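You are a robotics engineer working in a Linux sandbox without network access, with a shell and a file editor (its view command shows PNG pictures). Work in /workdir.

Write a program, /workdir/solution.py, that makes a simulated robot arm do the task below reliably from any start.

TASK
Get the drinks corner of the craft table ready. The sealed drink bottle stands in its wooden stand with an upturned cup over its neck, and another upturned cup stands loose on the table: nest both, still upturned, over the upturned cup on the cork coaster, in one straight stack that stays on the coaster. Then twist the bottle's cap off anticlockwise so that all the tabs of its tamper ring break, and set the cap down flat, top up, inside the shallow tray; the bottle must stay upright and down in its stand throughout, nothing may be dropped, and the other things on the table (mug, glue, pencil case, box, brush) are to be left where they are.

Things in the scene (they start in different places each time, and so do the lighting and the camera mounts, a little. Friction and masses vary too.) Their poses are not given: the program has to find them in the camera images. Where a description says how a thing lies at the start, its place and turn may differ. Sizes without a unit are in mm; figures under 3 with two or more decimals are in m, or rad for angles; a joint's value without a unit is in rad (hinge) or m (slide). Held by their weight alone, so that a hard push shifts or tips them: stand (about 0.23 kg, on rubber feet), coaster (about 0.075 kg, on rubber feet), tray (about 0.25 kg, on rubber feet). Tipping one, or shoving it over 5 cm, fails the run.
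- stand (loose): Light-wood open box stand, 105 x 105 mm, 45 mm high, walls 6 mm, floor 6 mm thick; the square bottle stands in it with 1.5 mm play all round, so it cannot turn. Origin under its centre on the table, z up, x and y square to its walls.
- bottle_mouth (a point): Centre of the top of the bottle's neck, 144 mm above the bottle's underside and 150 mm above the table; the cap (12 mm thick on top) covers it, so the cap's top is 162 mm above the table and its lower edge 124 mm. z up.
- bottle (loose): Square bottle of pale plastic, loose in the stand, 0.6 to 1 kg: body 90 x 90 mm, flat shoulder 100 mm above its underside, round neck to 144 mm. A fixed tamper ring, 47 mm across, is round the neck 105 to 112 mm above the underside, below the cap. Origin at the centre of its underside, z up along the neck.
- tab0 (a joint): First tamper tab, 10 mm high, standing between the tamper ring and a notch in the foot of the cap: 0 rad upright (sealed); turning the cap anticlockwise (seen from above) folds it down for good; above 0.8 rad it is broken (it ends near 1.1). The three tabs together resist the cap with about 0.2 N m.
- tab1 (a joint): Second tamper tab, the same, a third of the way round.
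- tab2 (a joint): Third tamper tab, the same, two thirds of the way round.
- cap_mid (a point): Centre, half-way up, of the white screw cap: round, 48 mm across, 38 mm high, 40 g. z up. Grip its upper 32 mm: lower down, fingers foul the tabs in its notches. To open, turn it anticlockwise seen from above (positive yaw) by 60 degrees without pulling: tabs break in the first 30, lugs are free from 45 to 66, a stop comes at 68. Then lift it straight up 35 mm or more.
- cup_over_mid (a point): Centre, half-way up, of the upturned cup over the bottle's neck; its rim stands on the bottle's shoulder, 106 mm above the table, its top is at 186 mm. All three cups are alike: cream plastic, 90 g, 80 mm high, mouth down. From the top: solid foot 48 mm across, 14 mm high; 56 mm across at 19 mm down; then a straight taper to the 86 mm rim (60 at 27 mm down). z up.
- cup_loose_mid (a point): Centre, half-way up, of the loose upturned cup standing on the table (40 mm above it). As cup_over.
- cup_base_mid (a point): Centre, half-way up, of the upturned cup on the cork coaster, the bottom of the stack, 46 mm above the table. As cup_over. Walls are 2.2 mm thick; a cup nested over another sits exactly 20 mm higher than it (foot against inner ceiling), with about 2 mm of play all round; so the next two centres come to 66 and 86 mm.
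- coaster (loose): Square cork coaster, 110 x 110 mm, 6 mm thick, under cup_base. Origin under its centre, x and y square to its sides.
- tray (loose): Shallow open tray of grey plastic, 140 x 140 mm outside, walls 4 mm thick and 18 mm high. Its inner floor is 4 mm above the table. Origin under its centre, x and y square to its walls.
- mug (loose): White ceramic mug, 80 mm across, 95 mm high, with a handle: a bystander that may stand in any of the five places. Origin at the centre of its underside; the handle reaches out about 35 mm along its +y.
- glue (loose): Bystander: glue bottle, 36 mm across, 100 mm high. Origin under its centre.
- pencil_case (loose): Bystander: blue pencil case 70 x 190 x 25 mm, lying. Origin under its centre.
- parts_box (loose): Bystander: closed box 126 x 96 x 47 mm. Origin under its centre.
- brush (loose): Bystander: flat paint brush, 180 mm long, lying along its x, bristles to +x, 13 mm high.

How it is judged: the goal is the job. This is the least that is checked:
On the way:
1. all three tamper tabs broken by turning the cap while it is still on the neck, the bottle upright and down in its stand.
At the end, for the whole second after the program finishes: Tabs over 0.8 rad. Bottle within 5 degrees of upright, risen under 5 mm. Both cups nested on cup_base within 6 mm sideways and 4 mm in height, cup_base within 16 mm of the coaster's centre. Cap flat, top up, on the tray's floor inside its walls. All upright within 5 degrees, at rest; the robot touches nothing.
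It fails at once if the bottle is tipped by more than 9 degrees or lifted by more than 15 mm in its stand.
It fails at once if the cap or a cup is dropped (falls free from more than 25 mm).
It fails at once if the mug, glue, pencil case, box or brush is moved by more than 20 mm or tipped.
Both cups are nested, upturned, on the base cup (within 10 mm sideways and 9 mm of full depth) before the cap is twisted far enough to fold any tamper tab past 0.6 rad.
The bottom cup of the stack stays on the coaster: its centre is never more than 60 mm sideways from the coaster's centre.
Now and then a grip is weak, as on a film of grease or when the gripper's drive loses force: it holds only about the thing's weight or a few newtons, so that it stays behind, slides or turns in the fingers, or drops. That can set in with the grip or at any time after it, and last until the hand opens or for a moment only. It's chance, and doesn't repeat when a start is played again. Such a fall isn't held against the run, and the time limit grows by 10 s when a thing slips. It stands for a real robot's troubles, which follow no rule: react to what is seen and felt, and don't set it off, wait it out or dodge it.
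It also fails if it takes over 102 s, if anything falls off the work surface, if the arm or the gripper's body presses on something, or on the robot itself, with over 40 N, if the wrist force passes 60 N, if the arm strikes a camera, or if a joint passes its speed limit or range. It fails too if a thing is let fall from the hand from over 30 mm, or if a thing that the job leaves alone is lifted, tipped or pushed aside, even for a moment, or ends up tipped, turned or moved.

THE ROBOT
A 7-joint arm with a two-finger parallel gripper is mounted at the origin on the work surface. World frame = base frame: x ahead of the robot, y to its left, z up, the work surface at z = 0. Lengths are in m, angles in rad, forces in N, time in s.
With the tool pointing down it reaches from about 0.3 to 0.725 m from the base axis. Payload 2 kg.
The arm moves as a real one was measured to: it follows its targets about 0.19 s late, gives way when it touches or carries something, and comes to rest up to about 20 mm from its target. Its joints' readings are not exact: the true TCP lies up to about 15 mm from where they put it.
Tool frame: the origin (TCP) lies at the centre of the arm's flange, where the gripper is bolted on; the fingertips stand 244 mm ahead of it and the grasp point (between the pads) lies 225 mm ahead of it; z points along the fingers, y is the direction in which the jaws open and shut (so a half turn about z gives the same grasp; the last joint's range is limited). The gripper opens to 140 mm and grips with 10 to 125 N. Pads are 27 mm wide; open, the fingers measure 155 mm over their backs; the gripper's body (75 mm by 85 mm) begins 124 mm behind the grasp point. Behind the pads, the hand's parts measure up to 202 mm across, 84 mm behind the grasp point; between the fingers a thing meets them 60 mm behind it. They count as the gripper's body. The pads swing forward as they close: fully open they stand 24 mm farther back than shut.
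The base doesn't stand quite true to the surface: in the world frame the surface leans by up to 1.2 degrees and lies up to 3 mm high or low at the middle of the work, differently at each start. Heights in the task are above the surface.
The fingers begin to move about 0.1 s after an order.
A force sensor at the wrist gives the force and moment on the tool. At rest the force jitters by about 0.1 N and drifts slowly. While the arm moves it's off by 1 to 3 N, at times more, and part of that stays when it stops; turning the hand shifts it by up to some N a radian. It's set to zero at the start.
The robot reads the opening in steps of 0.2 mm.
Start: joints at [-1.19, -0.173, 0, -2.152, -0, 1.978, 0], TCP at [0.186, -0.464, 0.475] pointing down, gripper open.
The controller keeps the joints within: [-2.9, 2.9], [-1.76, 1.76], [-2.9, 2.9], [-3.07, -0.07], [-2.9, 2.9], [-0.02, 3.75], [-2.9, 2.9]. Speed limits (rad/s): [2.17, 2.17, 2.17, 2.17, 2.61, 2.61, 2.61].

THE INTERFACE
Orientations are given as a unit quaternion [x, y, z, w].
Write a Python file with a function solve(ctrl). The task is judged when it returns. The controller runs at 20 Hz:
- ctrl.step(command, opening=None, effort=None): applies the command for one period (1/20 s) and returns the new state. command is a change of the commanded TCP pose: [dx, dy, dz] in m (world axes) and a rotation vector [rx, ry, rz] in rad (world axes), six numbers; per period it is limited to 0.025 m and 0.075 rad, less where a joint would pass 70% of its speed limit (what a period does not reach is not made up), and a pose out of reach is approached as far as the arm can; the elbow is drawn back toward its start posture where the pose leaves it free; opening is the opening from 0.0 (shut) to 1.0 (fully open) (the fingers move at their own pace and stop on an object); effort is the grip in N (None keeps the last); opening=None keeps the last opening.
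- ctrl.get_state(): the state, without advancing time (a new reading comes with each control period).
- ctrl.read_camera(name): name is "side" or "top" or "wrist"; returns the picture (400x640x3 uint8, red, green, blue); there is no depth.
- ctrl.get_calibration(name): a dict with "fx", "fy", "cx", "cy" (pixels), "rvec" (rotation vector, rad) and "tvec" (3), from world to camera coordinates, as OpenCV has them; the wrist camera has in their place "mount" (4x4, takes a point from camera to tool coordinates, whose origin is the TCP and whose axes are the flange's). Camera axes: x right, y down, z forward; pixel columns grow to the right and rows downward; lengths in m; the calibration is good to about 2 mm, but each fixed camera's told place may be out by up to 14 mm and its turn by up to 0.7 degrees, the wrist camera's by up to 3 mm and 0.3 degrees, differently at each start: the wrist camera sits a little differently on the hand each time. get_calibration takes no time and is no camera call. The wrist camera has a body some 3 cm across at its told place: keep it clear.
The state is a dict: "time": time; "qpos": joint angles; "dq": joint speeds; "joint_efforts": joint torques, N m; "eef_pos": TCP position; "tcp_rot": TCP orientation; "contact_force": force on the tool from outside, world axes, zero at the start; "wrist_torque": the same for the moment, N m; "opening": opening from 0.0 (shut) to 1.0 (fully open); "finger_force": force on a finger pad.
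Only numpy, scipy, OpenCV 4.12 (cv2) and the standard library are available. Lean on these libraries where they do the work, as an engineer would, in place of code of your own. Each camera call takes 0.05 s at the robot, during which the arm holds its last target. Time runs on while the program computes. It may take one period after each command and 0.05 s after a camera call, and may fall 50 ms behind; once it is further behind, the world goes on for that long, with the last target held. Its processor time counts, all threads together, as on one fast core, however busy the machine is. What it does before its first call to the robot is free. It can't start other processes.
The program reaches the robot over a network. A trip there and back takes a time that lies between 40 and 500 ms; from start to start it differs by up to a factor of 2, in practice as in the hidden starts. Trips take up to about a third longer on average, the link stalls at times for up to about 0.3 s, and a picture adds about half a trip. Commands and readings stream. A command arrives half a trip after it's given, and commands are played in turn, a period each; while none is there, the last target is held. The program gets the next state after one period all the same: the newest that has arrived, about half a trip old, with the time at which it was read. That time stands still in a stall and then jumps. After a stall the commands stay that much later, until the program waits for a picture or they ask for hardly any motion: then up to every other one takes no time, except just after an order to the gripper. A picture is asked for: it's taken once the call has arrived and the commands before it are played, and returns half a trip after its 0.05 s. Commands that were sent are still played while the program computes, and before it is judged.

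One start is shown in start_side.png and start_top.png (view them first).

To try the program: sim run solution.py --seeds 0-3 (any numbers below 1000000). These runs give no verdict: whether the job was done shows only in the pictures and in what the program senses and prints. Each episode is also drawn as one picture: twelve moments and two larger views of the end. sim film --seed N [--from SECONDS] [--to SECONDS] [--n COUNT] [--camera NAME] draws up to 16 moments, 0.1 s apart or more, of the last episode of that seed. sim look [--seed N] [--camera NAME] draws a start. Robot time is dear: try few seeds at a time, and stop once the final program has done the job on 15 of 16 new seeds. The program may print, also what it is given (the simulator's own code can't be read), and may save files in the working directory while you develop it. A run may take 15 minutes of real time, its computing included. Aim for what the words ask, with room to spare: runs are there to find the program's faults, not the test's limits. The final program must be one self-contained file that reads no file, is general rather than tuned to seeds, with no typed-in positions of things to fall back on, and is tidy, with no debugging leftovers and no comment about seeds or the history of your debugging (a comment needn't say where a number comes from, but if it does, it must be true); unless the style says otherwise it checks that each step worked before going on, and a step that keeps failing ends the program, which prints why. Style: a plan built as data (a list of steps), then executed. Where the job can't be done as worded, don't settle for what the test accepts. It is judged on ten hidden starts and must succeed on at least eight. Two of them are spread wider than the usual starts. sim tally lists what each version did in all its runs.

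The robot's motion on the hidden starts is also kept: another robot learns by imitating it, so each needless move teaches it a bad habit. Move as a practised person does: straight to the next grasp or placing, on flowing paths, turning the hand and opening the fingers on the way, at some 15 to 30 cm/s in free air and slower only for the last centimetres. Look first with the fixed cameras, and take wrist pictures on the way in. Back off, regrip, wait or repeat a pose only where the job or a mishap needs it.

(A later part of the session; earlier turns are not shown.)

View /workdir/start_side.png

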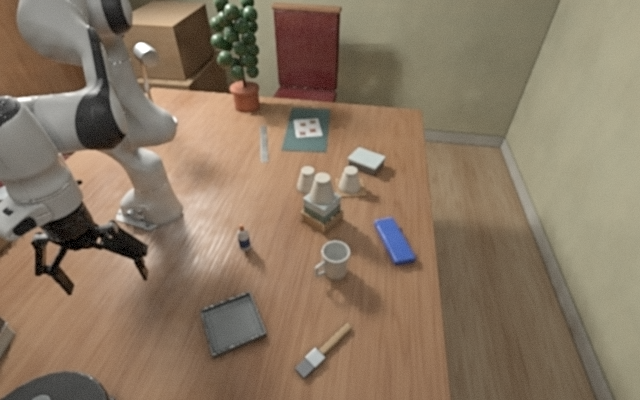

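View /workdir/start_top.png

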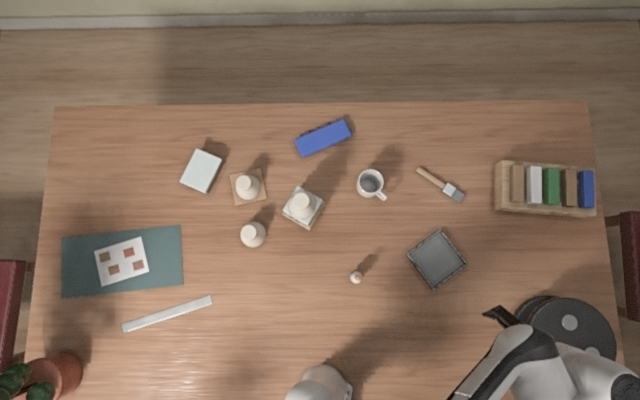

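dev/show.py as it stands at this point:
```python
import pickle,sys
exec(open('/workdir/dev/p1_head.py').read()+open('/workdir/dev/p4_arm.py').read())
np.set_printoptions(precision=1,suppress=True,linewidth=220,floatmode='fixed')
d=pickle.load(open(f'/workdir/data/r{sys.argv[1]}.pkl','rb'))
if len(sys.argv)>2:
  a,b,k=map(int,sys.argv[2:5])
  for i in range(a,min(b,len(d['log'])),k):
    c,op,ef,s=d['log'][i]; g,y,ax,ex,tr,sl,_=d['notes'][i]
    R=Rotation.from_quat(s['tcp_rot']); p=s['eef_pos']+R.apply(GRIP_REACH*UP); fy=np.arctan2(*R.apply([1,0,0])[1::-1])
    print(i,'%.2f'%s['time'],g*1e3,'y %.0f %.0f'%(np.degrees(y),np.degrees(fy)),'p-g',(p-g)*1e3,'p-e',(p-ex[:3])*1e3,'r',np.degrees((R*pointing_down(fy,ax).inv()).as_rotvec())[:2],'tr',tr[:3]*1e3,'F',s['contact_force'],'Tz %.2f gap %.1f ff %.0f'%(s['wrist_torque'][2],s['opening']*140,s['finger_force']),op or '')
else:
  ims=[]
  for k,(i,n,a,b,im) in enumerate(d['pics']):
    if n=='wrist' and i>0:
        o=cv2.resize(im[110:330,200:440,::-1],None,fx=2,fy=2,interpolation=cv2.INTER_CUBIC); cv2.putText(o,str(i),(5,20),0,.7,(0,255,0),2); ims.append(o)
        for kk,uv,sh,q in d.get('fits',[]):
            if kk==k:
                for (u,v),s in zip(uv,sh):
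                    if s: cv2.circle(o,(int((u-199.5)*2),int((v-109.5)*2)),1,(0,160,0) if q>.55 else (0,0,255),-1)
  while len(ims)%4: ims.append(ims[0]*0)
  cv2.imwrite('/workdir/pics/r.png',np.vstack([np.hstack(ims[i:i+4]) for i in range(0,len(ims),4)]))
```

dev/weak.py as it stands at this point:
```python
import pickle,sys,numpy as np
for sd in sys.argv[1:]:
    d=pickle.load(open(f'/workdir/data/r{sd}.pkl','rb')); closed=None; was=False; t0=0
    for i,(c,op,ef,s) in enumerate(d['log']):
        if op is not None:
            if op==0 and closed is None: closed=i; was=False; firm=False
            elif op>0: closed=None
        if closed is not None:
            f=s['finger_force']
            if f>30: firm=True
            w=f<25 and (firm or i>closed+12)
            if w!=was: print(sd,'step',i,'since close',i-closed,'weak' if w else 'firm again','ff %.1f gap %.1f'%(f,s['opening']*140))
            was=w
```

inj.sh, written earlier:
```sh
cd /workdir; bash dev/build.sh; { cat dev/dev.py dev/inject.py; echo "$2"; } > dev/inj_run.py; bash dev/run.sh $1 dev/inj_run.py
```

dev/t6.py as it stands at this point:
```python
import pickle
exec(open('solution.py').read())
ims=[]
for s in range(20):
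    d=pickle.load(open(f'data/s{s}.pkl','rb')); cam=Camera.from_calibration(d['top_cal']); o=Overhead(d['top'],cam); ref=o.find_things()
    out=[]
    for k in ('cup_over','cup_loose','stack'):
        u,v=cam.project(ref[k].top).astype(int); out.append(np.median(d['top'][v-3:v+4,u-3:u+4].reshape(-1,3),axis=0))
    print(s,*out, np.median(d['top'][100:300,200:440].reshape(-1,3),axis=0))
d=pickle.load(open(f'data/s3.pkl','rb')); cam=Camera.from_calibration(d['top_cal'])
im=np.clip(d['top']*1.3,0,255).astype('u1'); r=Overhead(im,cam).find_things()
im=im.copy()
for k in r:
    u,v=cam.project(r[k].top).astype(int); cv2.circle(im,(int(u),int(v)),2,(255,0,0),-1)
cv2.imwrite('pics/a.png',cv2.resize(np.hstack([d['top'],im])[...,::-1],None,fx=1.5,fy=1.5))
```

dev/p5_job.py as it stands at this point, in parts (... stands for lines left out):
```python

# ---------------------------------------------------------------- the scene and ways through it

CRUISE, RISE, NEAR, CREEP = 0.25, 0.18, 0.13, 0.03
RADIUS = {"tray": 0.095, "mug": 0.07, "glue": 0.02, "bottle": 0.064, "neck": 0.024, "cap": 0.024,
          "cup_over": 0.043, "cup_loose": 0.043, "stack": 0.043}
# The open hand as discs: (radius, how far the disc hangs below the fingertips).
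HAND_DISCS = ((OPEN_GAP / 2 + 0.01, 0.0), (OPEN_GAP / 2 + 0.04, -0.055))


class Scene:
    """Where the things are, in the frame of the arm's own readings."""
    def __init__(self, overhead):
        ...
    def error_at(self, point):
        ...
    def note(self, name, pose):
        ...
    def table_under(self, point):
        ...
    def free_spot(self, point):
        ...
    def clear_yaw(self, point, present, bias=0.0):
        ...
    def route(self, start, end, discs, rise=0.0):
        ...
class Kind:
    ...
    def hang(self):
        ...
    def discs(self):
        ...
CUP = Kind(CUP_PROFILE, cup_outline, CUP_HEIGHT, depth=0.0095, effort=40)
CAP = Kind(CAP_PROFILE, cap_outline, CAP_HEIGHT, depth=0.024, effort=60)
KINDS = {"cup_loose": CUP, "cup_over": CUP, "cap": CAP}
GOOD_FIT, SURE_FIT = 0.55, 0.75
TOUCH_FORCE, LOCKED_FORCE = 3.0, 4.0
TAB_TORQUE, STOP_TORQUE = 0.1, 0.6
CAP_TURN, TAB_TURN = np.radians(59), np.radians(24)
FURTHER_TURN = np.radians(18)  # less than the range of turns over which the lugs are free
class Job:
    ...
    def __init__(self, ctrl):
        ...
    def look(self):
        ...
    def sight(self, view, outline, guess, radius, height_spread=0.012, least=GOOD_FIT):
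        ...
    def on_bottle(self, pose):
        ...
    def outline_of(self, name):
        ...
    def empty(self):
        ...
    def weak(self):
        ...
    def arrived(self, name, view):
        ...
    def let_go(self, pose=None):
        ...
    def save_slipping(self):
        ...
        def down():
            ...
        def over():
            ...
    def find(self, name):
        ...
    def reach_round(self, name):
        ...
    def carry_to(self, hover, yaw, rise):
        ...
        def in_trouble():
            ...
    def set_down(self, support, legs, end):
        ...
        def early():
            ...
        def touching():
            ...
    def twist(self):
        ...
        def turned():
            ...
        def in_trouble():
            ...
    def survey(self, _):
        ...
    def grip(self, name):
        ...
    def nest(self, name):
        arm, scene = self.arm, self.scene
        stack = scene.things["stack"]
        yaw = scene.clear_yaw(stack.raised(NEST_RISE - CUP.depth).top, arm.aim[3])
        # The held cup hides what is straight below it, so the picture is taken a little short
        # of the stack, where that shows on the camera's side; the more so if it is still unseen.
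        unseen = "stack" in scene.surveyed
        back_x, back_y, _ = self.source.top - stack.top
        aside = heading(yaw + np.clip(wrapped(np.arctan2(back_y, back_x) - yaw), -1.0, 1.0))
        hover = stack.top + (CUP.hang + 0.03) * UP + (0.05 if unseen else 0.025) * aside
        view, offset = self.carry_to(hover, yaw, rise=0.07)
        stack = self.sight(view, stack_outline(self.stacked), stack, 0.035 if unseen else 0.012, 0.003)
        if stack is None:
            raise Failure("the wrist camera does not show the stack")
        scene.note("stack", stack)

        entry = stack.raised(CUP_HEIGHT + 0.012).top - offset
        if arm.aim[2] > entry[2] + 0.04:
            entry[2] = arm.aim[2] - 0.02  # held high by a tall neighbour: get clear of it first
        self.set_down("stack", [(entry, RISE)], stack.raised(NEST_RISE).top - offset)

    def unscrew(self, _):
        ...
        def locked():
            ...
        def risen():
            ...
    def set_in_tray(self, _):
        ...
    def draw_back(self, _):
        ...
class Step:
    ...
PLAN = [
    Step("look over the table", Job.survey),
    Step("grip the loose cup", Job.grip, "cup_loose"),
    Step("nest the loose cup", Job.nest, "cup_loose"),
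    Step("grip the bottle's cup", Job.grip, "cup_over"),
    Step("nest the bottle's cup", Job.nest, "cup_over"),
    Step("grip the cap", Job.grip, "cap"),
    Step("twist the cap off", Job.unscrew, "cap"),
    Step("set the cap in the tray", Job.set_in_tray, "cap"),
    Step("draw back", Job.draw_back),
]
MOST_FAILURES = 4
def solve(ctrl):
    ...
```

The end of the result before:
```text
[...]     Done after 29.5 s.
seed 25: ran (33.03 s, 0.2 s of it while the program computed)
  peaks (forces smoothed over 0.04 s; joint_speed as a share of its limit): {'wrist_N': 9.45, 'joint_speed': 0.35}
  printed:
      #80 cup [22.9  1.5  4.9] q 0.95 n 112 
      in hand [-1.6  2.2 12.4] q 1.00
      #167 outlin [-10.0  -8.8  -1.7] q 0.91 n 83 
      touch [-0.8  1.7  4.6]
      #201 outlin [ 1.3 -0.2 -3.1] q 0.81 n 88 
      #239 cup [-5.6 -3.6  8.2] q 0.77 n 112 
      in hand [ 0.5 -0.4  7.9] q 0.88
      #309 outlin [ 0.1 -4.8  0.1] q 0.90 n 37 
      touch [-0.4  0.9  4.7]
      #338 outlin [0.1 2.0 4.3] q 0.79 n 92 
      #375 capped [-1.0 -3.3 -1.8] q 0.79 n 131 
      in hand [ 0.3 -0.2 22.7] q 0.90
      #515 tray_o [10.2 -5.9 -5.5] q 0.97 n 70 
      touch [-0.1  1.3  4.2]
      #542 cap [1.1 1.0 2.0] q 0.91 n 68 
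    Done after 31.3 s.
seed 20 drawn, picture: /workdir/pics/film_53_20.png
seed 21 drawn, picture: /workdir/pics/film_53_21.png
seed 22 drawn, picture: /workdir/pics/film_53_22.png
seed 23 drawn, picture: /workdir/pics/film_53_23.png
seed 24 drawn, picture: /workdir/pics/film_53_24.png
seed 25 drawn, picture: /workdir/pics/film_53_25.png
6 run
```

```bash
cd /workdir && python3 dev/show.py 23 335 430 2; python3 dev/weak.py 20 21 22 23 24 25
```

View /workdir/pics/film_53_23.png

```text
335 19.63 [673.9 203.0 168.8] y -21 -21 p-g [-4.3  3.2 35.1] p-e [-4.3  2.3  6.2] r [ 0.3 -0.3] tr [-1.6 -0.4  0.1] F [-1.0  1.3  1.0] Tz 0.04 gap 82.1 ff 0 
337 19.71 [674.0 202.8 160.8] y -21 -21 p-g [-3.2  3.5 37.5] p-e [-2.9  2.6  9.3] r [ 0.3 -0.4] tr [-1.4 -0.5  0.1] F [-0.8  1.4  0.3] Tz 0.05 gap 82.1 ff 0 
339 19.83 [674.2 202.5 153.5] y -21 -21 p-g [-1.8  3.3 31.8] p-e [-1.4  2.5  5.5] r [ 0.2 -0.2] tr [-1.3 -0.6  0.1] F [-1.6  1.2 -0.0] Tz 0.06 gap 82.1 ff 0 
341 19.94 [674.3 202.4 148.5] y -21 -21 p-g [-1.1  3.0 25.3] p-e [-0.6  2.3  2.6] r [ 0.2 -0.1] tr [-1.3 -0.7  0.1] F [-0.7  1.4  0.1] Tz 0.05 gap 82.1 ff 0 
343 20.04 [674.3 202.3 146.4] y -21 -21 p-g [-0.5  2.6 18.1] p-e [-0.1  2.1  1.5] r [0.1 0.0] tr [-1.3 -0.8  0.1] F [-1.3  1.4 -0.6] Tz 0.06 gap 82.1 ff 0 
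345 20.13 [674.3 202.3 146.1] y -21 -21 p-g [-0.1  2.2 11.4] p-e [0.1 1.9 1.7] r [0.1 0.1] tr [-1.3 -0.9  0.1] F [-1.5  2.0 -0.5] Tz 0.07 gap 82.1 ff 0 
347 20.23 [674.3 202.3 146.1] y -21 -21 p-g [0.1 1.8 5.9] p-e [0.2 1.6 1.5] r [0.1 0.2] tr [-1.3 -1.0  0.1] F [-1.2  1.4 -0.4] Tz 0.06 gap 82.1 ff 0 
349 20.34 [674.3 202.3 146.1] y -21 -21 p-g [0.3 1.4 2.0] p-e [0.3 1.3 0.3] r [0.0 0.3] tr [-1.3 -1.0  0.1] F [-1.2  1.2 -0.6] Tz 0.06 gap 82.1 ff 0 
351 20.44 [674.3 202.3 146.1] y -21 -21 p-g [0.4 1.2 1.1] p-e [0.4 1.2 0.5] r [0.0 0.3] tr [-1.3 -1.1  0.1] F [-1.1  1.6 -0.0] Tz 0.06 gap 82.1 ff 0 
353 20.54 [674.3 202.3 146.1] y -21 -21 p-g [0.6 1.2 1.2] p-e [0.6 1.2 0.9] r [0.0 0.3] tr [-1.3 -1.1  0.1] F [-1.3  1.3  0.3] Tz 0.06 gap 81.2 ff 0 
355 20.62 [674.3 202.3 146.1] y -21 -21 p-g [0.7 1.2 1.2] p-e [0.7 1.2 1.1] r [0.0 0.2] tr [-1.3 -1.1  0.1] F [-1.3  1.3 -0.0] Tz 0.07 gap 63.8 ff 0 
357 20.73 [674.3 202.3 146.1] y -21 -21 p-g [1.3 1.9 1.9] p-e [1.3 1.9 1.9] r [0.1 0.1] tr [-1.3 -1.1  0.1] F [-2.3  1.7  0.7] Tz 0.07 gap 44.9 ff 59 
359 20.82 [674.3 202.3 146.1] y -21 -21 p-g [1.3 1.9 1.8] p-e [1.3 1.9 1.8] r [0.1 0.1] tr [-1.3 -1.1  0.1] F [-1.7  2.0  1.3] Tz 0.07 gap 44.9 ff 59 
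361 20.93 [674.3 202.3 146.1] y -19 -21 p-g [1.8 2.2 2.0] p-e [1.8 2.2 2.0] r [0.1 0.0] tr [-1.3 -1.1  0.1] F [-1.3  2.2  0.6] Tz 0.08 gap 44.9 ff 59 
363 21.03 [674.3 202.3 146.1] y -18 -21 p-g [1.6 2.1 1.8] p-e [1.6 2.1 1.8] r [0.1 0.0] tr [-1.3 -1.1  0.1] F [-1.0  2.2  0.1] Tz 0.05 gap 47.4 ff 10 0.5857142857142856
365 21.12 [674.3 202.3 146.1] y -18 -21 p-g [1.7 2.1 1.8] p-e [1.7 2.1 1.8] r [0.1 0.0] tr [-1.3 -1.1  0.1] F [-0.9  2.0 -0.1] Tz 0.03 gap 47.4 ff 9 
367 21.23 [674.3 202.3 146.1] y -18 -19 p-g [1.6 2.2 1.8] p-e [1.6 2.2 1.8] r [0.1 0.0] tr [-1.3 -1.1  0.1] F [-0.9  2.2 -0.2] Tz 0.06 gap 47.4 ff 9 
369 21.34 [674.3 202.3 146.1] y -18 -18 p-g [1.8 1.8 1.8] p-e [1.8 1.8 1.8] r [0.1 0.0] tr [-1.3 -1.1  0.1] F [-1.1  1.5  0.6] Tz 0.06 gap 71.8 ff 0 
371 21.43 [674.3 202.3 146.1] y -18 -18 p-g [1.9 1.4 1.8] p-e [1.9 1.4 1.8] r [0.1 0.0] tr [-1.3 -1.1  0.1] F [-1.2  1.4  0.3] Tz 0.06 gap 81.9 ff 0 
373 21.53 [674.3 202.3 146.1] y -18 -18 p-g [2.0 1.1 1.8] p-e [2.0 1.1 1.8] r [0.1 0.0] tr [-1.3 -1.1  0.1] F [-0.9  1.7  0.4] Tz 0.05 gap 82.1 ff 0 
375 21.64 [674.3 202.3 146.1] y -18 -18 p-g [2.0 1.0 1.8] p-e [2.0 1.0 1.8] r [0.1 0.0] tr [-1.3 -1.1  0.1] F [-1.0  1.5  0.3] Tz 0.06 gap 57.7 ff 0 
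377 21.74 [674.3 202.3 146.1] y -18 -18 p-g [2.3 1.6 2.5] p-e [2.3 1.6 2.5] r [ 0.1 -0.1] tr [-1.3 -1.1  0.1] F [-1.0  2.0  0.8] Tz 0.07 gap 44.9 ff 59 
379 21.82 [674.3 202.3 146.1] y -18 -18 p-g [2.3 1.6 2.4] p-e [2.3 1.6 2.4] r [ 0.1 -0.1] tr [-1.3 -1.1  0.1] F [-1.0  1.6  1.0] Tz 0.06 gap 44.9 ff 59 
381 21.93 [674.3 202.3 146.1] y -16 -18 p-g [2.3 1.6 2.4] p-e [2.3 1.6 2.4] r [ 0.1 -0.1] tr [-1.3 -1.1  0.1] F [-1.1  1.8  0.9] Tz 0.05 gap 44.9 ff 59 
383 22.04 [674.3 202.3 146.1] y -12 -18 p-g [2.3 1.6 2.4] p-e [2.3 1.6 2.4] r [ 0.1 -0.1] tr [-1.3 -1.1  0.1] F [-1.0  1.6  1.1] Tz 0.04 gap 44.9 ff 59 
385 22.12 [674.3 202.3 146.1] y -8 -18 p-g [2.3 1.6 2.4] p-e [2.3 1.6 2.4] r [ 0.1 -0.1] tr [-1.3 -1.1  0.1] F [-0.9  1.7  0.9] Tz 0.02 gap 44.9 ff 59 
387 22.23 [674.3 202.3 146.1] y -2 -16 p-g [2.3 1.6 2.4] p-e [2.3 1.6 2.4] r [ 0.1 -0.1] tr [-1.3 -1.1  0.1] F [-1.2  2.1  0.9] Tz -0.04 gap 44.9 ff 59 
389 22.34 [674.3 202.3 146.1] y 3 -12 p-g [2.3 1.6 2.4] p-e [2.3 1.6 2.4] r [ 0.1 -0.1] tr [-1.3 -1.1  0.1] F [-0.5  2.9  0.8] Tz -0.13 gap 44.9 ff 59 
391 22.43 [674.3 202.3 146.1] y 8 -8 p-g [2.3 1.6 2.4] p-e [2.3 1.6 2.4] r [ 0.1 -0.1] tr [-1.3 -1.1  0.1] F [-0.7  3.5  0.8] Tz -0.15 gap 44.9 ff 59 
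393 22.54 [674.3 202.3 146.1] y 13 -3 p-g [2.1 2.3 2.4] p-e [2.1 2.3 2.4] r [ 0.2 -0.0] tr [-1.3 -1.1  0.1] F [-0.6  2.7  1.4] Tz -0.13 gap 44.9 ff 59 
395 22.63 [674.3 202.3 146.1] y 18 1 p-g [1.9 2.9 2.4] p-e [1.9 2.9 2.4] r [ 0.3 -0.0] tr [-1.3 -1.1  0.1] F [0.1 3.0 0.5] Tz -0.11 gap 44.9 ff 59 
397 22.73 [674.3 202.3 146.1] y 23 7 p-g [1.9 3.2 2.5] p-e [1.9 3.2 2.5] r [0.4 0.0] tr [-1.3 -1.1  0.1] F [ 0.7  3.0 -0.5] Tz -0.07 gap 44.9 ff 59 
399 22.84 [674.3 202.3 146.1] y 29 12 p-g [1.9 3.5 2.6] p-e [1.9 3.5 2.6] r [0.4 0.0] tr [-1.3 -1.1  0.1] F [ 0.3  2.9 -0.4] Tz 0.03 gap 44.9 ff 59 
401 22.93 [674.3 202.3 146.1] y 34 17 p-g [1.8 3.9 2.6] p-e [1.8 3.9 2.6] r [0.5 0.0] tr [-1.3 -1.1  0.1] F [ 0.3  3.7 -0.7] Tz 0.04 gap 44.9 ff 59 
403 23.03 [674.3 202.3 146.1] y 38 22 p-g [1.8 4.3 2.8] p-e [1.8 4.3 2.8] r [0.5 0.0] tr [-1.3 -1.1  0.1] F [-0.3  2.6  0.5] Tz 0.05 gap 44.9 ff 59 
405 23.14 [674.3 202.3 146.1] y 40 27 p-g [2.0 4.6 3.0] p-e [2.0 4.6 3.0] r [ 0.6 -0.0] tr [-1.3 -1.1  0.1] F [-1.4  2.1  0.1] Tz 0.05 gap 44.9 ff 59 
407 23.23 [674.3 202.3 146.1] y 41 32 p-g [2.1 5.0 3.0] p-e [2.1 5.0 3.0] r [ 0.7 -0.0] tr [-1.3 -1.1  0.1] F [-2.0  1.8  0.2] Tz 0.06 gap 44.9 ff 59 
409 23.34 [674.3 202.3 146.3] y 41 36 p-g [2.0 5.3 2.8] p-e [2.0 5.3 3.0] r [0.7 0.0] tr [-1.3 -1.1  0.1] F [-2.3  1.9  0.9] Tz 0.05 gap 44.9 ff 59 
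411 23.43 [674.3 202.3 147.6] y 41 39 p-g [2.0 5.4 1.6] p-e [2.0 5.4 3.1] r [0.8 0.0] tr [-1.3 -1.1  0.1] F [-2.7  2.3  1.1] Tz 0.05 gap 44.9 ff 59 
413 23.54 [674.2 202.4 150.3] y 41 40 p-g [ 2.1  5.4 -1.1] p-e [2.0 5.5 3.1] r [0.8 0.0] tr [-1.3 -1.1  0.1] F [-3.0  2.2  0.7] Tz 0.04 gap 44.9 ff 59 
415 23.63 [674.2 202.6 154.1] y 41 41 p-g [ 2.2  5.3 -4.9] p-e [2.0 5.5 2.7] r [0.8 0.0] tr [-1.3 -1.1  0.1] F [-3.1  2.3  0.5] Tz 0.03 gap 44.9 ff 59 
417 23.74 [674.1 202.7 158.1] y 41 41 p-g [ 2.3  5.1 -8.9] p-e [2.1 5.5 1.6] r [0.8 0.0] tr [-1.3 -1.2  0.1] F [-3.0  2.2  0.1] Tz 0.02 gap 44.9 ff 59 
419 23.82 [674.0 202.8 162.1] y 41 41 p-g [  2.4   5.0 -12.7] p-e [ 2.1  5.4 -0.7] r [0.8 0.0] tr [-1.4 -1.4  0.1] F [-2.9  2.3 -0.2] Tz 0.05 gap 44.9 ff 59 
421 23.93 [673.9 203.0 166.1] y 41 41 p-g [  2.5   4.7 -15.5] p-e [ 2.2  5.2 -2.8] r [0.8 0.1] tr [-1.5 -1.7  0.1] F [-2.9  2.7 -0.9] Tz 0.05 gap 44.9 ff 59 
423 24.03 [673.8 203.1 170.1] y 41 41 p-g [  2.5   4.6 -17.1] p-e [ 2.2  5.0 -4.2] r [0.7 0.1] tr [-1.6 -1.9  0.1] F [-3.0  2.5 -1.3] Tz 0.06 gap 44.9 ff 59 
425 24.13 [673.7 203.2 174.1] y 41 41 p-g [  2.3   4.3 -17.5] p-e [ 2.0  4.7 -4.5] r [0.7 0.2] tr [-1.7 -2.1  0.1] F [-3.0  2.4 -0.9] Tz 0.05 gap 44.9 ff 59 
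427 24.23 [673.7 203.3 178.8] y 41 41 p-g [  2.2   4.1 -18.2] p-e [ 1.9  4.5 -4.5] r [0.7 0.2] tr [-1.8 -2.4  0.1] F [-2.5  2.8 -0.7] Tz 0.04 gap 44.9 ff 59 
429 24.34 [673.4 203.4 187.0] y 41 41 p-g [  2.1   3.9 -21.0] p-e [ 1.7  4.3 -3.1] r [0.6 0.2] tr [-1.9 -2.6  0.1] F [-2.9  1.9 -1.1] Tz 0.05 gap 44.9 ff 59 
23 step 362 since close 13 weak ff 15.0 gap 47.0
24 step 265 since close 15 weak ff 21.9 gap 46.3
```

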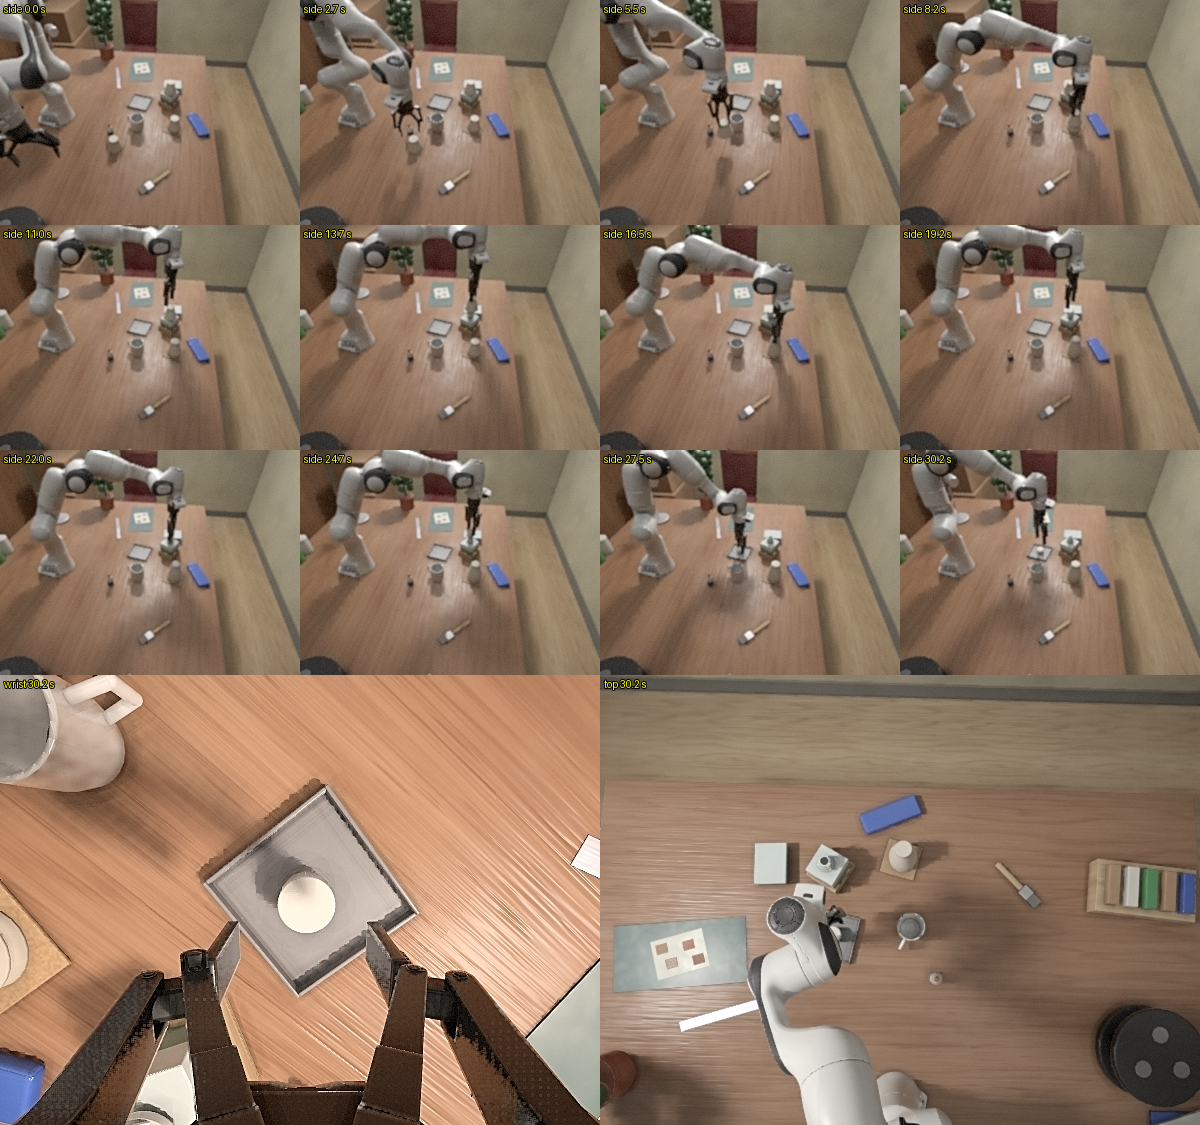

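```bash
cd /workdir && cat > dev/diff.py <<'E'
import pickle,sys,cv2,numpy as np
rows=[]
for s in sys.argv[1:]:
    d=pickle.load(open(f'data/r{s}.pkl','rb')); t=[p[4] for p in d['pics'] if p[1]=='top']; a,b=t[0],t[-1]
    ga,gb=[cv2.cvtColor(x,cv2.COLOR_RGB2GRAY) for x in (a,b)]
    m=np.dstack([gb,gb,ga]); 
    row=cv2.resize(np.hstack([b[70:330,170:500,::-1],m[70:330,170:500]]),None,fx=1.45,fy=1.45,interpolation=cv2.INTER_CUBIC); cv2.putText(row,s,(5,20),0,.7,(0,255,255),2); rows.append(row)
if len(rows)%2: rows.append(rows[0]*0)
cv2.imwrite('pics/a.png',np.vstack([np.hstack(rows[i:i+2]) for i in range(0,len(rows),2)]))
E
python3 dev/diff.py 20 21 22 23 24 25
```

View /workdir/pics/a.png

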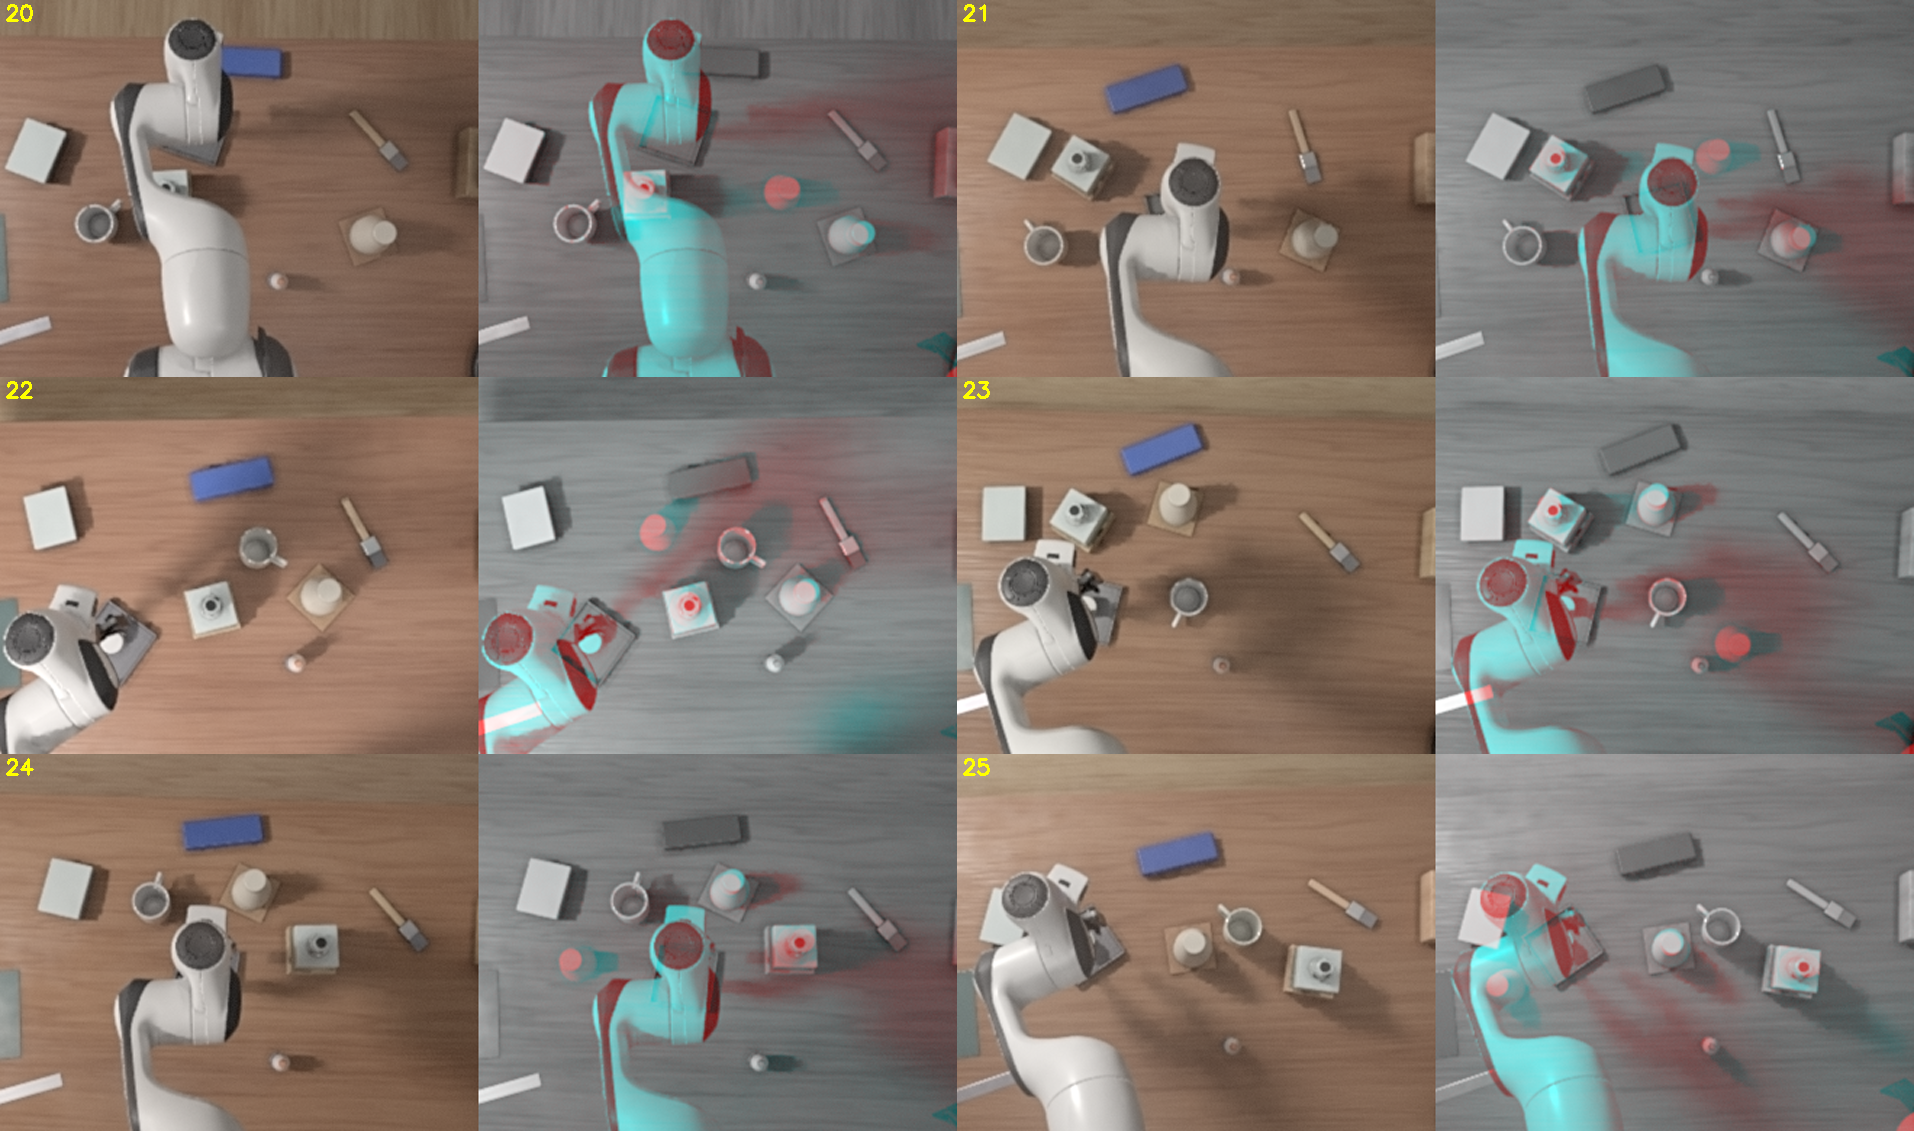

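```bash
cd /workdir && cat > dev/reach.py <<'E'
import pickle,glob,numpy as np
for f in sorted(glob.glob('data/r*.pkl'),key=lambda f:int(f[6:-4])):
    d=pickle.load(open(f,'rb')); q=np.array([l[3]['qpos'] for l in d['log']]); p=np.array([l[3]['eef_pos'] for l in d['log']]); r=np.hypot(p[:,0],p[:,1]); i=q[:,3].argmax()
    print(f,'q4 max %.2f at r %.3f z %.3f step %d; rmax %.3f rmin %.3f'%(q[i,3],r[i],p[i,2],i,r.max(),r.min()),'q7',q[:,6].min().round(2),q[:,6].max().round(2))
E
python3 dev/reach.py; cat dev/inj.sh; bash dev/inj.sh 8 "FAULTS={2:('drop',22)}"
```

```text
data/r1.pkl q4 max -1.03 at r 0.741 z 0.448 step 300; rmax 0.741 rmin 0.442 q7 -0.5 0.53
data/r2.pkl q4 max -1.56 at r 0.696 z 0.345 step 718; rmax 0.696 rmin 0.350 q7 -1.17 0.7
data/r3.pkl q4 max -1.68 at r 0.624 z 0.484 step 224; rmax 0.627 rmin 0.462 q7 -0.48 0.55
data/r4.pkl q4 max -1.66 at r 0.674 z 0.352 step 548; rmax 0.675 rmin 0.398 q7 -0.5 0.53
data/r5.pkl q4 max -1.49 at r 0.677 z 0.447 step 372; rmax 0.677 rmin 0.456 q7 -0.59 0.68
data/r6.pkl q4 max -1.12 at r 0.737 z 0.444 step 150; rmax 0.738 rmin 0.402 q7 -0.61 0.74
data/r7.pkl q4 max -1.22 at r 0.728 z 0.436 step 171; rmax 0.728 rmin 0.372 q7 -0.53 0.5
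data/r8.pkl q4 max -1.82 at r 0.583 z 0.501 step 146; rmax 0.626 rmin 0.399 q7 -0.0 1.23
data/r9.pkl q4 max -1.41 at r 0.692 z 0.449 step 256; rmax 0.692 rmin 0.475 q7 -0.5 0.53
data/r10.pkl q4 max -1.23 at r 0.699 z 0.498 step 819; rmax 0.699 rmin 0.307 q7 -0.79 0.61
data/r11.pkl q4 max -1.77 at r 0.619 z 0.447 step 387; rmax 0.619 rmin 0.451 q7 -0.49 0.54
data/r12.pkl q4 max -1.68 at r 0.672 z 0.326 step 544; rmax 0.672 rmin 0.459 q7 -0.49 0.54
data/r13.pkl q4 max -1.36 at r 0.706 z 0.431 step 164; rmax 0.706 rmin 0.368 q7 -0.51 0.5
data/r14.pkl q4 max -1.69 at r 0.622 z 0.478 step 240; rmax 0.625 rmin 0.403 q7 -0.61 0.66
data/r15.pkl q4 max -1.57 at r 0.692 z 0.351 step 545; rmax 0.694 rmin 0.471 q7 -0.74 0.52
data/r16.pkl q4 max -1.80 at r 0.591 z 0.493 step 259; rmax 0.597 rmin 0.423 q7 -0.51 0.51
data/r20.pkl q4 max -1.39 at r 0.724 z 0.347 step 528; rmax 0.725 rmin 0.493 q7 -0.47 0.74
data/r21.pkl q4 max -1.39 at r 0.679 z 0.483 step 275; rmax 0.709 rmin 0.493 q7 -0.62 0.73
data/r22.pkl q4 max -1.61 at r 0.678 z 0.379 step 132; rmax 0.682 rmin 0.443 q7 -0.49 0.75
data/r23.pkl q4 max -1.16 at r 0.727 z 0.458 step 258; rmax 0.727 rmin 0.428 q7 -0.37 0.73
data/r24.pkl q4 max -1.01 at r 0.755 z 0.433 step 164; rmax 0.755 rmin 0.356 q7 -1.18 0.74
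data/r25.pkl q4 max -1.78 at r 0.620 z 0.435 step 172; rmax 0.620 rmin 0.328 q7 -0.86 1.04
cd /workdir; bash dev/build.sh; { cat dev/dev.py dev/inject.py; echo "$2"; } > dev/inj_run.py; bash dev/run.sh $1 dev/inj_run.py
seed 8: ran (39.45 s, 0.22 s of it while the program computed)
  peaks (forces smoothed over 0.04 s; joint_speed as a share of its limit): {'wrist_N': 10.92, 'joint_speed': 0.36}
  printed:
      #81 cup [ 6.2 -1.3  5.4] q 0.95 n 115 
      in hand [-3.4  0.6 11.8] q 0.95
      #169 outlin [ 0.3 -0.1 -0.3] q 0.90 n 78 
      touch [-0.2  3.0  2.7]
      #208 outlin [ 1.5  2.4 -0.1] q 0.90 n 89 
      #244 cup [-1.2 -0.4 -0.2] q 0.86 n 114 
      INJECT ('drop', 22) 286
    17.2 s, nest the bottle's cup: it slipped out of the fingers.
      #323 outlin [  1.0  -1.2 -18.1] q 0.75 n 118 
      #323 cup [ 0.4  3.6 -1.0] q 0.80 n 132 
      #342 cup [ 0.5 -1.0  1.2] q 0.82 n 113 
      in hand [-3.7  0.5 11.6] q 0.96
      #418 outlin [ 0.8 -1.1  1.2] q 0.87 n 53 
      touch [-1.2  0.1  0.4]
      #451 outlin [ 0.1  0.5 -0.5] q 0.77 n 93 
      #485 capped [-1.0  1.3  1.7] q 0.85 n 133 
      in hand [-0.2  0.5 21.4] q 0.88
      #616 tray_o [ 2.5  1.8 -4.2] q 1.00 n 74 
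      touch [-0.9 -0.7  5.6]
      #641 cap [ 0.9 -0.2  2.1] q 0.84 n 69 
    Done after 37.7 s.
seed 8 drawn, picture: /workdir/pics/film_54_8.png
1 run
```

```bash
cd /workdir && python3 - <<'E'
p='dev/p5_job.py'; s=open(p).read()
old=s[s.index('        back_x, back_y, _ = self.source.top - stack.top'):s.index('        view, offset = self.carry_to(hover, yaw, rise=0.07)')]
new='''        asides = np.array([heading(yaw + turn) for turn in np.linspace(-1, 1, 21)])
        hovers = stack.top + (CUP.hang + 0.03) * UP + (0.05 if unseen else 0.025) * asides
        overreach = np.maximum(level_distance(hovers, 0) - MOST_REACH, 0)
        hover = hovers[(level_distance(hovers, self.source.top) + 10 * overreach).argmin()]
'''
s=s.replace(old,new)
s=s.replace('''CRUISE, RISE, NEAR, CREEP = 0.25, 0.18, 0.13, 0.03
''','''CRUISE, RISE, NEAR, CREEP = 0.25, 0.18, 0.13, 0.03
MOST_REACH = 0.74
''')
open(p,'w').write(s)
E
bash dev/inj.sh 8 "FAULTS={2:('drop',36)}"
```

```text
seed 8: ran (27.83 s, 0.84 s of it while the program computed)
  peaks (forces smoothed over 0.04 s; joint_speed as a share of its limit): {'wrist_N': 11.1, 'joint_speed': 0.32}
  printed:
      #81 cup [ 6.2 -1.3  5.6] q 0.95 n 115 
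      in hand [-3.5  0.6 11.8] q 0.96
      #169 outlin [ 0.5 -0.0 -0.3] q 0.91 n 78 
      touch [-0.0  2.8  2.4]
      #208 outlin [ 1.4  2.4 -0.1] q 0.93 n 89 
      #244 cup [-1.3 -0.4 -0.5] q 0.86 n 115 
      INJECT ('drop', 36) 300
    18.3 s, nest the bottle's cup: it slipped out of the fingers.
      #334 outlin [ -1.1  -6.3 -21.1] q 1.00 n 144 NONE
      #334 cup [ 66.9 116.5   1.8] q 0.55 n 23 NONE
    19.6 s, grip the bottle's cup: it is not to be seen standing upright near where it was lost.
      #357 outlin [ -0.3  -7.1 -19.3] q 0.93 n 131 
      #357 cup [ 63.1 120.8   1.5] q 0.57 n 39 NONE
    21.4 s, grip the bottle's cup: it is not to be seen standing upright near where it was lost.
      #380 outlin [ -0.5  -7.1 -17.5] q 0.81 n 105 
      #380 cup [ 76.7 105.5   7.6] q 0.55 n 19 NONE
    23.0 s, grip the bottle's cup: it is not to be seen standing upright near where it was lost.
      #402 outlin [ -0.4  -7.0 -18.4] q 0.85 n 128 
      #402 cup [-35.8 -37.3  -4.8] q 0.61 n 11 NONE
    24.5 s, grip the bottle's cup: it is not to be seen standing upright near where it was lost.
      #425 outlin [ -0.0  -8.0 -19.2] q 0.90 n 162 
      #425 cup [ 69.5 120.1  -8.6] q 0.48 n 0 NONE
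    26.0 s, grip the bottle's cup: it is not to be seen standing upright near where it was lost.
    Stopping: 'grip the bottle's cup' failed 5 times.
seed 8 drawn, picture: /workdir/pics/film_55_8.png
1 run
```

View /workdir/pics/film_55_8.png

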